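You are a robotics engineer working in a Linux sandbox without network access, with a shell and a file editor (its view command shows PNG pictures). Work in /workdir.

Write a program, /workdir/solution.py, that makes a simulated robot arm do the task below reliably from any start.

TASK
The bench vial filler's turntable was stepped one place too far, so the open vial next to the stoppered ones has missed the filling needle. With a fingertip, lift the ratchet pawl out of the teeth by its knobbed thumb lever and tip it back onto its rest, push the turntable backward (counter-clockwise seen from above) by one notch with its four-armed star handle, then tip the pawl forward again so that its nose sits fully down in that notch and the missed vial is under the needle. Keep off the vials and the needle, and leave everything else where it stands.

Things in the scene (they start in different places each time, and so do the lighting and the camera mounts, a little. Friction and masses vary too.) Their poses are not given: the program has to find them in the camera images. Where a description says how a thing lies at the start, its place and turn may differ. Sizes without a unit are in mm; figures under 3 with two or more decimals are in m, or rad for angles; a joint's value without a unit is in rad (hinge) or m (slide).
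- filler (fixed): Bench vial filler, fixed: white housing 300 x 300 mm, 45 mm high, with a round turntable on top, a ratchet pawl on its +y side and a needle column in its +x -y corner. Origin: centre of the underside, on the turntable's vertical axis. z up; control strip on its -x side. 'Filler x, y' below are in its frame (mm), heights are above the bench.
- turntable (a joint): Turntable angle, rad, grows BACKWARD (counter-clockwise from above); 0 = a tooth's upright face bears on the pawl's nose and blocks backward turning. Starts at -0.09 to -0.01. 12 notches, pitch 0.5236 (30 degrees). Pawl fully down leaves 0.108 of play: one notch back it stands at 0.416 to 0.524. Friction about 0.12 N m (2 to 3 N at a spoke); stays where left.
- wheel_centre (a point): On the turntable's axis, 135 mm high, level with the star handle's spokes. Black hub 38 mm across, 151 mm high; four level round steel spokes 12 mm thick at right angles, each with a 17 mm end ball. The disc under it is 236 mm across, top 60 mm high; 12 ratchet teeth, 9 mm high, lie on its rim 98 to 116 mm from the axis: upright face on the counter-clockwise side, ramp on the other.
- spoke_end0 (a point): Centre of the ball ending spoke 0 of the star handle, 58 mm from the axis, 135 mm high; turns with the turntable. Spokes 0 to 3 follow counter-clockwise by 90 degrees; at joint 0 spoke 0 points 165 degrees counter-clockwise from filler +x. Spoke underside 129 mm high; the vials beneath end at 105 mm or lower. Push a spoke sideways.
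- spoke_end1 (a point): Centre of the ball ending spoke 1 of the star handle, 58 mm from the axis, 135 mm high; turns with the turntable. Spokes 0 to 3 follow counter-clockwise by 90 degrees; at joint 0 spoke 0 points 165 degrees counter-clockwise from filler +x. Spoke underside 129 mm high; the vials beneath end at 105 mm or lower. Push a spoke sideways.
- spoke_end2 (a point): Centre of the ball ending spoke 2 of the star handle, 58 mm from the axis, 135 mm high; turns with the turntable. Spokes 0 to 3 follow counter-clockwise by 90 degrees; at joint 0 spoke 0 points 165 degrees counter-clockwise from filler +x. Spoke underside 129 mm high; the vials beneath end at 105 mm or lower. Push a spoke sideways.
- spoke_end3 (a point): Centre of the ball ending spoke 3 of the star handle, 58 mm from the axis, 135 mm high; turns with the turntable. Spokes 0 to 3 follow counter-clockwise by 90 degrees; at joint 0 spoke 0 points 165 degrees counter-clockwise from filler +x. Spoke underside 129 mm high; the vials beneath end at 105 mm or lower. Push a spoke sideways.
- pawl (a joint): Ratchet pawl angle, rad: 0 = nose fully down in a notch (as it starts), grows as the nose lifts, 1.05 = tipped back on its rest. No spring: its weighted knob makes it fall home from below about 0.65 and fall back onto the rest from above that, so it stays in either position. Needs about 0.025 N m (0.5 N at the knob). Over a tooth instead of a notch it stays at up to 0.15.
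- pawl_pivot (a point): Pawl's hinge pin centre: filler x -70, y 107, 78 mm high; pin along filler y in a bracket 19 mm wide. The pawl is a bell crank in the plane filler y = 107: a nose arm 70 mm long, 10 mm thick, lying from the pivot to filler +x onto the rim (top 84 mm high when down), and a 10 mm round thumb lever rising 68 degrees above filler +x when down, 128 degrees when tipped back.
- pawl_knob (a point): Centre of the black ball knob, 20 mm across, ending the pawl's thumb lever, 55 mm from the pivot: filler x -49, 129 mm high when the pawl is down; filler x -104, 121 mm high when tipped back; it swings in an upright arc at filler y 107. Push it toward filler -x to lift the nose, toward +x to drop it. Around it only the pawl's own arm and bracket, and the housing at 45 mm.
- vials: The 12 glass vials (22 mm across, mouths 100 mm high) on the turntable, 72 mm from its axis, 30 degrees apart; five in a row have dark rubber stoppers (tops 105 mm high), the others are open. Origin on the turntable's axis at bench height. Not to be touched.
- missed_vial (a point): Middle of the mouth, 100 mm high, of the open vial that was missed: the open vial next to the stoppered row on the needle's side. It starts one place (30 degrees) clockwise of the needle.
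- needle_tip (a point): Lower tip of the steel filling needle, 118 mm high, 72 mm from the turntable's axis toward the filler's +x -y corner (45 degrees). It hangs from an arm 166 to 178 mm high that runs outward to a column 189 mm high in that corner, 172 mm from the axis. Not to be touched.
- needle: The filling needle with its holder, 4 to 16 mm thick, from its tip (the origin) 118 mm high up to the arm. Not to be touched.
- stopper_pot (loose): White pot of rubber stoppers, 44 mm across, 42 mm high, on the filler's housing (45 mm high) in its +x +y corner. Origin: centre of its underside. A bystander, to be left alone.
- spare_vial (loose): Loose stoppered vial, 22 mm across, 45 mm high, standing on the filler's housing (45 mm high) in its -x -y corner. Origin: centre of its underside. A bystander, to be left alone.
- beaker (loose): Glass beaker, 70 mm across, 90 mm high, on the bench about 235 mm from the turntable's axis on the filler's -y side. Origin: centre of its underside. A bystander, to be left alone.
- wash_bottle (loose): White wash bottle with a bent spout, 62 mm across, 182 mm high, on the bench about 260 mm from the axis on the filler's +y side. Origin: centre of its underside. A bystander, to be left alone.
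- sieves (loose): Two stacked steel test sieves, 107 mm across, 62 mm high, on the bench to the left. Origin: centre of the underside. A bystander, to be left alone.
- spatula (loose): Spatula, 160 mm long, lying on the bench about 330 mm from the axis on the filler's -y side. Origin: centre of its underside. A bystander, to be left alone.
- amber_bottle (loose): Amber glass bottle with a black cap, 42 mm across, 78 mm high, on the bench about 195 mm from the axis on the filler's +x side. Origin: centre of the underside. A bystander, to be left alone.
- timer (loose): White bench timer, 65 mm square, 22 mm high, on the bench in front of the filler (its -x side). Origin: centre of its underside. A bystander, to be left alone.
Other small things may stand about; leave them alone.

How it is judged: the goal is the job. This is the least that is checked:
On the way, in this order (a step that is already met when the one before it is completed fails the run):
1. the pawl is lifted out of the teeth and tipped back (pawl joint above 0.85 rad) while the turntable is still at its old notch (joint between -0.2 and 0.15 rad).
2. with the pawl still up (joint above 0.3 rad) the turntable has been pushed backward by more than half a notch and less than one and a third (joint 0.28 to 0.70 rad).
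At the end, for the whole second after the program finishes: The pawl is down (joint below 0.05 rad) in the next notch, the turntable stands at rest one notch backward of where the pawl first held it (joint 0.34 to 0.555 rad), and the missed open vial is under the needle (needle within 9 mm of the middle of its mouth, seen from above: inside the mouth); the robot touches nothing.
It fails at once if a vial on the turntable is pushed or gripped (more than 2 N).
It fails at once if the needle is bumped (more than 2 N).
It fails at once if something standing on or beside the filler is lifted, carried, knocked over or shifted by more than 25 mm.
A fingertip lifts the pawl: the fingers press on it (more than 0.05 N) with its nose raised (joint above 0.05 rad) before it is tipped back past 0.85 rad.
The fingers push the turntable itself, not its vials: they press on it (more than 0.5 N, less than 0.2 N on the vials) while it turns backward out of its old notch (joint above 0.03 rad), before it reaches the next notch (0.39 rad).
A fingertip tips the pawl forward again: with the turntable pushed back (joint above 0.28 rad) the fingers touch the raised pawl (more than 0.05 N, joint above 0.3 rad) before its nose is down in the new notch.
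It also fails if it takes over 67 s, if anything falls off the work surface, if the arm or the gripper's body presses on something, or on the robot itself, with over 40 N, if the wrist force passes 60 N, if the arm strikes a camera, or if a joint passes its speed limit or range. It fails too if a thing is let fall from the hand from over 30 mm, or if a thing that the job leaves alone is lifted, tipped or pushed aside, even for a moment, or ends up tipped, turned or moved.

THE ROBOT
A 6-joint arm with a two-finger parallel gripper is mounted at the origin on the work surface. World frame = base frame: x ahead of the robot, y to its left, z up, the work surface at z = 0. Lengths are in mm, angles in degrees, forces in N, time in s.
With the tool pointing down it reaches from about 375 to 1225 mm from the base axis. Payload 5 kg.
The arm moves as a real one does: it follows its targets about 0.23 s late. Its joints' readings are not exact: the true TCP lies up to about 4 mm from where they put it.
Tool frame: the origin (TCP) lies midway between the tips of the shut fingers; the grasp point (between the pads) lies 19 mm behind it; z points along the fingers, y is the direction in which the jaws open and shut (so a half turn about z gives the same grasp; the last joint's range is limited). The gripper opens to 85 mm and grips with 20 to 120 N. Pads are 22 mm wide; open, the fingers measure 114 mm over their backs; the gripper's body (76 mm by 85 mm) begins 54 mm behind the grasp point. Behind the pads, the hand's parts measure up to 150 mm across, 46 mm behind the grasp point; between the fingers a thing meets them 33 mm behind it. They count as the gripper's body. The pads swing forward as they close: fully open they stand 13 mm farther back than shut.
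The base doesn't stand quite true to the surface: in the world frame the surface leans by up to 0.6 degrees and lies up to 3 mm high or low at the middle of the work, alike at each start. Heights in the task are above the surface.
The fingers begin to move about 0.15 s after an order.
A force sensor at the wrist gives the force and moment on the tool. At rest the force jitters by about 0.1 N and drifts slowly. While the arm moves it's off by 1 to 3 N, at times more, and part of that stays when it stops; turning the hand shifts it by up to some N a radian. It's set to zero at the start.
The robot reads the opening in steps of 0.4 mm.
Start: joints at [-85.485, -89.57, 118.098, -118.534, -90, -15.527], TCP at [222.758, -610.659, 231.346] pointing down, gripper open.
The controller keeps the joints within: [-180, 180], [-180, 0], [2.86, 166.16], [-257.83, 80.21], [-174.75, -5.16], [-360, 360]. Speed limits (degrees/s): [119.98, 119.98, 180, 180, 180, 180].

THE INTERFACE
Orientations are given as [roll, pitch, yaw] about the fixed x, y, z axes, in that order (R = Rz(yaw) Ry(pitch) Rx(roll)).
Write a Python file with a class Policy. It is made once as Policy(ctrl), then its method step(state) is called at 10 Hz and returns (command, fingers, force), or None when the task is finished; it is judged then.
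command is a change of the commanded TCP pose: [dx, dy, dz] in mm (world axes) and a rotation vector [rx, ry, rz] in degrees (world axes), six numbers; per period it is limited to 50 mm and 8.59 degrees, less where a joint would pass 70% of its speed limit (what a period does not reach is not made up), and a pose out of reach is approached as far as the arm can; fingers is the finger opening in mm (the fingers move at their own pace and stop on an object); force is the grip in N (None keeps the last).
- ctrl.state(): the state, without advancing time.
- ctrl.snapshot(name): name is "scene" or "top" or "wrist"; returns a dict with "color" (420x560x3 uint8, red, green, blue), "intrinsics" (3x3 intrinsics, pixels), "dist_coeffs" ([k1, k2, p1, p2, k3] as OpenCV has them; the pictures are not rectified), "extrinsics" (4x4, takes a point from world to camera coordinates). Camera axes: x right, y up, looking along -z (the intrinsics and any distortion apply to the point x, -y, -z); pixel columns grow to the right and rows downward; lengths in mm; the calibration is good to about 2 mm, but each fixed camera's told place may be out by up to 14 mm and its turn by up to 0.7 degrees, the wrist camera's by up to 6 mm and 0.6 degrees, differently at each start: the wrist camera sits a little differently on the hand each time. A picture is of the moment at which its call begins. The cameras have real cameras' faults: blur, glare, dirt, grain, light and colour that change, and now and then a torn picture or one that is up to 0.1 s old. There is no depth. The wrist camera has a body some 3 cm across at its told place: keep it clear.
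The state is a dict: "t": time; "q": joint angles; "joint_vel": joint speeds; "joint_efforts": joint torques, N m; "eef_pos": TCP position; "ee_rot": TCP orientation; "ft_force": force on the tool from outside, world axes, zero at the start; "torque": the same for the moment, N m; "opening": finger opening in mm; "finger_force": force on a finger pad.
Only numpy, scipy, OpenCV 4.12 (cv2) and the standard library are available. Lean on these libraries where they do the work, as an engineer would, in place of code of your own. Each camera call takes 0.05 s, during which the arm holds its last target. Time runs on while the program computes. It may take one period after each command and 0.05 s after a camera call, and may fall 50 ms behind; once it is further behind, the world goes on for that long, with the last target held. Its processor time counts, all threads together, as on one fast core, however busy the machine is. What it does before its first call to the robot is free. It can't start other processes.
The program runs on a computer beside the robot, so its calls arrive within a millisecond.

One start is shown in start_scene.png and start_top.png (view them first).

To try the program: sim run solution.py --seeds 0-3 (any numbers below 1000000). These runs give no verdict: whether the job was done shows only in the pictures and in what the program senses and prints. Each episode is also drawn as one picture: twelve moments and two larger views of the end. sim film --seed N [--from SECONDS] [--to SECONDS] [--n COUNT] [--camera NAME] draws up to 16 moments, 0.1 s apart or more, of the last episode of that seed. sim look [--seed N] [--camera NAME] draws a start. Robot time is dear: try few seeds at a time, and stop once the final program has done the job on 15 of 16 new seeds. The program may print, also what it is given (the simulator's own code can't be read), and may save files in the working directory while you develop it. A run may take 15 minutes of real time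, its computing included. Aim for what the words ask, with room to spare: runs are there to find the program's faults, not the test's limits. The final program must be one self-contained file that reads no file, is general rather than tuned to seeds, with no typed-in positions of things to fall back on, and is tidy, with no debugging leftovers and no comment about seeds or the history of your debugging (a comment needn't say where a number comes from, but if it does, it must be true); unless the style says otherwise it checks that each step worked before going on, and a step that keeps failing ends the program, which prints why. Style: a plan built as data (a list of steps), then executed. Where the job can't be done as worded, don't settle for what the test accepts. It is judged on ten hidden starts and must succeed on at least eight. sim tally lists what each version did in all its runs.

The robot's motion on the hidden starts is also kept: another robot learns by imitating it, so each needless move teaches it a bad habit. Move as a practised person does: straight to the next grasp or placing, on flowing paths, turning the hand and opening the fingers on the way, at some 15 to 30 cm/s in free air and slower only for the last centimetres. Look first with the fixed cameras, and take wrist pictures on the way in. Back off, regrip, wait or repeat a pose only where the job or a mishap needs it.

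View /workdir/start_scene.png

View /workdir/start_top.png

```bash
cd /workdir; ls -la; sim --help; sim run --help; sim look --help; sim film --help; nproc; python3 -c "import cv2,scipy,numpy;print(cv2.__version__,scipy.__version__,numpy.__version__)"; pip list 2>/dev/null
```

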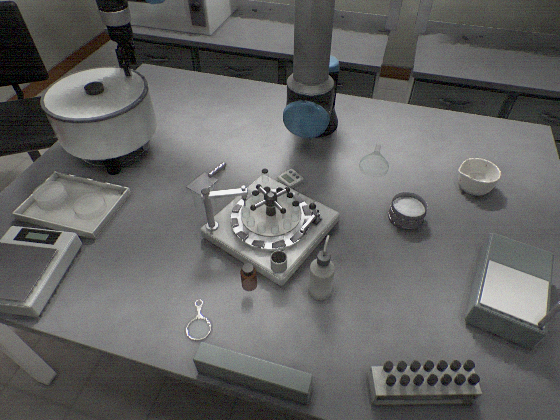

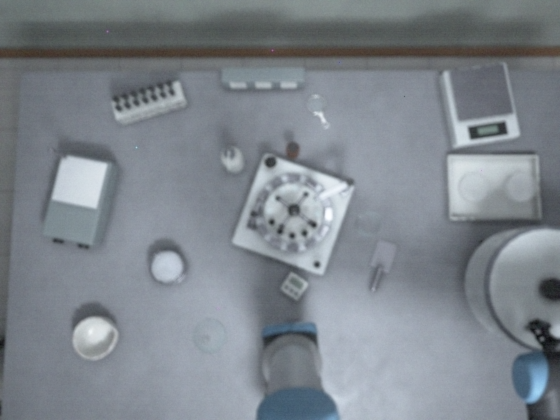

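```text
total 728
drwxr-xr-x  3 agent agent   4096 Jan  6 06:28 .
drwxr-xr-x 23 root  root    4096 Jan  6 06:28 ..
drwxr-xr-x  2 agent agent   4096 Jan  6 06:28 pics
-rw-r--r--  1 agent agent 453679 Jan  1  1970 start_scene.png
-rw-r--r--  1 agent agent 275275 Jan  1  1970 start_top.png
usage: sim [-h] {run,look,film,tally} ...

positional arguments:
  {run,look,film,tally}

options:
  -h, --help            show this help message and exit
usage: sim run [-h] [--seeds SEEDS] [--film] program

positional arguments:
  program

options:
  -h, --help     show this help message and exit
  --seeds SEEDS
  --film
usage: sim look [-h] [--seed SEED] [--camera CAMERA]

options:
  -h, --help       show this help message and exit
  --seed SEED
  --camera CAMERA
usage: sim film [-h] [--seed SEED] [--from START] [--to STOP] [--n N]
                [--camera CAMERA]

options:
  -h, --help       show this help message and exit
  --seed SEED
  --from START
  --to STOP
  --n N
  --camera CAMERA
4
4.12.0 1.16.1 2.3.5
```

```bash
cd /workdir; ls pics; mkdir -p d; cat > probe0.py <<'E'
import numpy as np, cv2, pickle, os, time
class Policy:
    def __init__(s, ctrl):
        s.c=ctrl
    def step(s, st):
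        np.set_printoptions(precision=3,suppress=True)
        d={'st':st}
        for n in ('scene','top','wrist'):
            d[n]=s.c.snapshot(n)
            d[n+'2']=s.c.snapshot(n)
        k=len([f for f in os.listdir('/workdir/d') if f.startswith('p0_')])
        pickle.dump(d,open(f'/workdir/d/p0_{time.time():.3f}.pkl','wb'))
        print(st)
        for n in ('scene','top','wrist'):
            print(n,{k:v for k,v in d[n].items() if k!='color'})
        return None
E
time sim run probe0.py --seeds 0-1; ls d pics; sim look --seed 2 --camera top; sim tally
```

```text
seed 0: ran (1.6 s)
  peaks (forces smoothed over 0.04 s; joint_speed as a share of its limit): {'wrist_N': 0.04, 'joint_speed': 0.0}
  printed:
    {'t': 0.0, 'q': array([ -85.486,  -89.571,  118.099, -118.533,  -90.   ,  -15.528]), 'joint_vel': array([ 0.02 , -0.012, -0.046,  0.007, -0.04 ,  0.002]), 'joint_efforts': array([  0.094, -41.724, -41.491,  -4.12 ,  -0.002,   0.003]), 'eef_pos': array([ 222.752, -610.651,  231.339]), 'ee_rot': array([179.998,  -0.005, -69.957]), 'ft_force': array([0., 0., 0.]), 'torque': array([-0.   , -0.001,  0.001]), 'finger_force': 0.0, 'opening': 85.323}
    scene {'intrinsics': array([[403.153,   0.   , 281.722],
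           [  0.   , 403.276, 209.984],
           [  0.   ,   0.   ,   1.   ]]), 'dist_coeffs': array([0., 0., 0., 0., 0.]), 'extrinsics': array([[   -0.309,     0.951,     0.019,   133.628],
           [   -0.7  ,    -0.241,     0.673,   342.853],
           [    0.644,     0.195,     0.74 , -1582.631],
           [    0.   ,     0.   ,     0.   ,     1.   ]])}
    top {'intrinsics': array([[470.391,   0.   , 279.5  ],
           [  0.   , 470.391, 209.5  ],
           [  0.   ,   0.   ,   1.   ]]), 'dist_coeffs': array([0., 0., 0., 0., 0.]), 'extrinsics': array([[   -0.013,    -1.   ,    -0.003,    34.918],
           [    0.995,    -0.013,     0.102,  -603.292],
           [   -0.102,    -0.002,     0.995, -1437.292],
           [    0.   ,     0.   ,     0.   ,     1.   ]])}
    wrist {'intrinsics': array([[346.141,   0.   , 279.168],
           [  0.   , 345.634, 209.903],
           [  0.   ,   0.   ,   1.   ]]), 'dist_coeffs': array([-0.054,  0.059,  0.   , -0.   , -0.02 ]), 'extrinsics': array([[  -0.939,   -0.343,    0.001,  -19.668],
           [   0.329,   -0.904,   -0.274, -588.47 ],
           [   0.095,   -0.257,    0.962, -557.145],
           [   0.   ,    0.   ,    0.   ,    1.   ]])}
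seed 1: ran (1.6 s)
  peaks (forces smoothed over 0.04 s; joint_speed as a share of its limit): {'wrist_N': 0.04, 'joint_speed': 0.0}
  printed:
    {'t': 0.0, 'q': array([ -85.485,  -89.57 ,  118.098, -118.534,  -90.   ,  -15.527]), 'joint_vel': array([-0.009,  0.008, -0.04 ,  0.022,  0.038,  0.038]), 'joint_efforts': array([  0.096, -41.732, -41.487,  -4.119,   0.005,   0.006]), 'eef_pos': array([ 222.76 , -610.66 ,  231.343]), 'ee_rot': array([179.998,  -0.006, -69.958]), 'ft_force': array([0., 0., 0.]), 'torque': array([0.011, 0.007, 0.004]), 'finger_force': 0.0, 'opening': 85.323}
    scene {'intrinsics': array([[403.153,   0.   , 281.722],
           [  0.   , 403.276, 209.984],
           [  0.   ,   0.   ,   1.   ]]), 'dist_coeffs': array([0., 0., 0., 0., 0.]), 'extrinsics': array([[   -0.275,     0.961,     0.016,   110.999],
           [   -0.702,    -0.212,     0.68 ,   363.009],
           [    0.657,     0.176,     0.733, -1554.859],
           [    0.   ,     0.   ,     0.   ,     1.   ]])}
    top {'intrinsics': array([[470.391,   0.   , 279.5  ],
           [  0.   , 470.391, 209.5  ],
           [  0.   ,   0.   ,   1.   ]]), 'dist_coeffs': array([0., 0., 0., 0., 0.]), 'extrinsics': array([[   -0.02 ,    -1.   ,    -0.013,    65.765],
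           [    0.994,    -0.021,     0.11 ,  -588.784],
           [   -0.11 ,    -0.011,     0.994, -1449.68 ],
           [    0.   ,     0.   ,     0.   ,     1.   ]])}
    wrist {'intrinsics': array([[346.141,   0.   , 279.168],
           [  0.   , 345.634, 209.903],
           [  0.   ,   0.   ,   1.   ]]), 'dist_coeffs': array([-0.054,  0.059,  0.   , -0.   , -0.02 ]), 'extrinsics': array([[  -0.939,   -0.343,    0.001,  -19.671],
           [   0.329,   -0.904,   -0.274, -588.471],
           [   0.095,   -0.257,    0.962, -557.139],
           [   0.   ,    0.   ,    0.   ,    1.   ]])}
2 run
d:
p0_1799217002.886.pkl
p0_1799217003.168.pkl

pics:
picture: /workdir/pics/look_1.png
version 1, probe0.py: 2 runs, on seeds 0-1; peak wrist force 0 N, highest fall 0 mm, largest shift of a thing to be left alone 0 mm
The program as it stands hasn't run.

real	0m28.971s
user	0m0.033s
sys	0m0.008s
```

```bash
cd /workdir; for s in 3 4 5 6; do sim look --seed $s --camera top; done; sim look --seed 3; ls pics; cat > v0.py <<'E'
import pickle,glob,cv2,numpy as np
from scipy.spatial.transform import Rotation as Ro
np.set_printoptions(precision=3,suppress=True)
for i,f in enumerate(sorted(glob.glob('d/p0_*'))):
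    d=pickle.load(open(f,'rb'))
    im=np.vstack([np.hstack([d['scene']['color'],d['top']['color']]),np.hstack([d['wrist']['color'],d['wrist2']['color']])])
    cv2.imwrite(f'd/v{i}.png',im[...,::-1])
    T=np.eye(4);T[:3,:3]=Ro.from_euler('xyz',d['st']['ee_rot'],degrees=True).as_matrix();T[:3,3]=d['st']['eef_pos']
    print(np.linalg.inv(T)@np.linalg.inv(d['wrist']['extrinsics']))
    for n in('scene','top'):print(np.linalg.inv(d[n]['extrinsics'])[:3,3])
E
python3 v0.py
```

View /workdir/d/v0.png

View /workdir/d/v1.png

```text
picture: /workdir/pics/look_2.png
picture: /workdir/pics/look_3.png
picture: /workdir/pics/look_4.png
picture: /workdir/pics/look_5.png
picture: /workdir/pics/look_6.png
look_1.png
look_2.png
look_3.png
look_4.png
look_5.png
look_6.png
[[  -0.       0.962    0.274   68.686]
 [   1.       0.      -0.001   19.263]
 [  -0.001    0.274   -0.962 -143.111]
 [   0.       0.       0.       1.   ]]
[1300.699  263.518  937.478]
[ 453.512   23.809 1491.559]
[[   0.       0.962    0.274   68.676]
 [   1.       0.      -0.001   19.269]
 [  -0.001    0.274   -0.962 -143.099]
 [   0.       0.       0.       1.   ]]
[1306.667  244.636  891.324]
[ 426.204   37.339 1506.493]
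```

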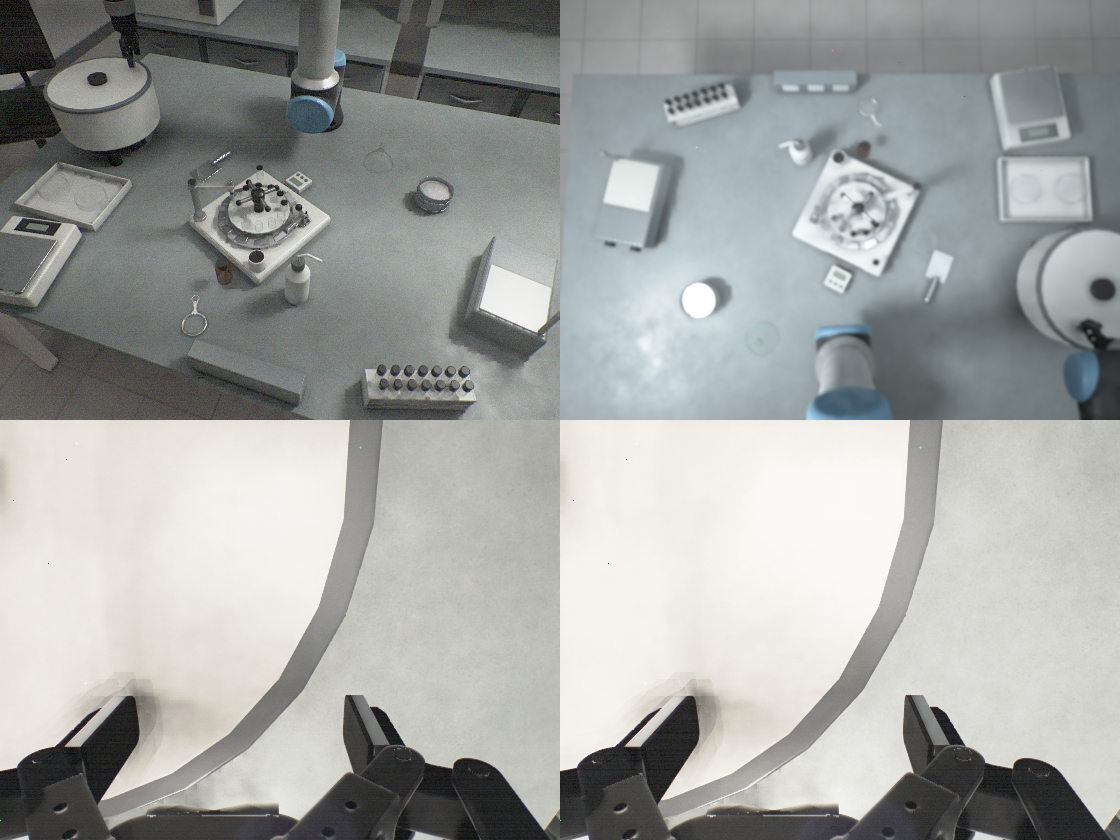

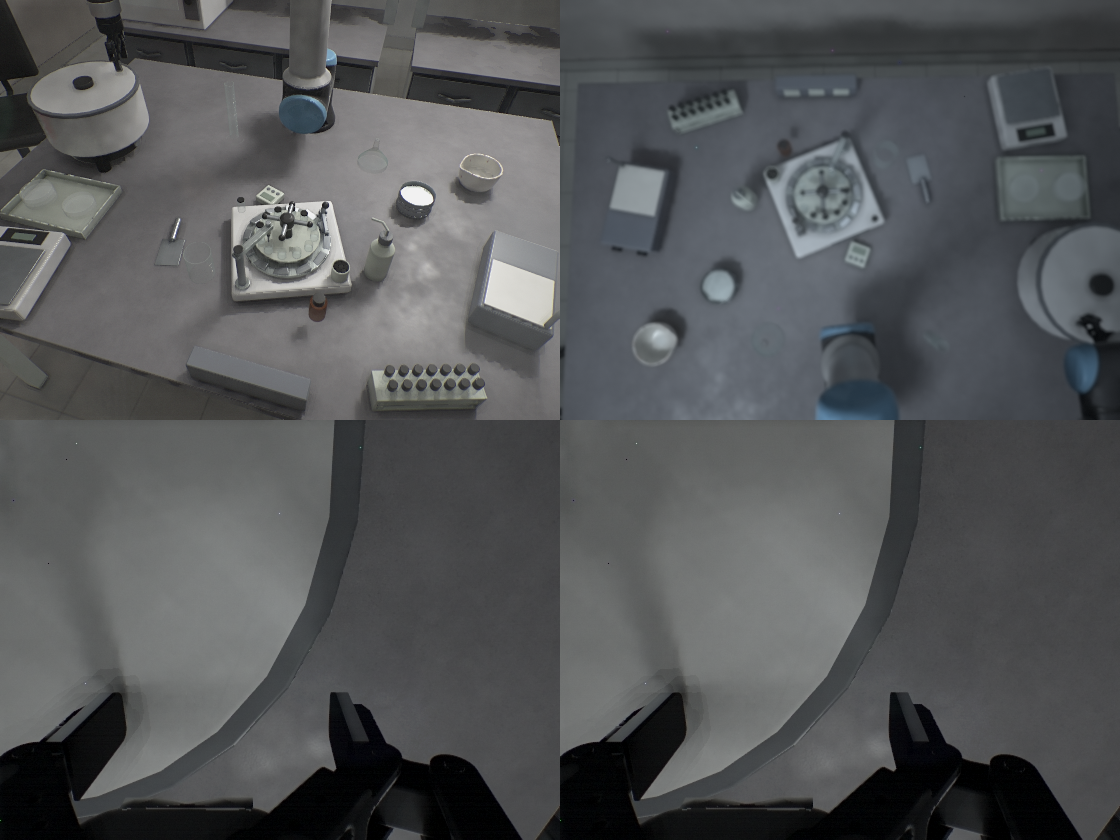

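```bash
cd /workdir; python3 -c "
import cv2,numpy as np
ims=[cv2.imread(f'pics/look_{i}.png') for i in range(1,7)]
print([i.shape for i in ims])
ims=[cv2.resize(i,(560,420)) for i in ims]
cv2.imwrite('d/m.png',np.vstack([np.hstack(ims[:3]),np.hstack(ims[3:])]))
"
```

View /workdir/d/m.png

View /workdir/pics/look_6.png

```text
[(420, 560, 3), (420, 560, 3), (420, 560, 3), (420, 560, 3), (420, 560, 3), (420, 560, 3)]
```

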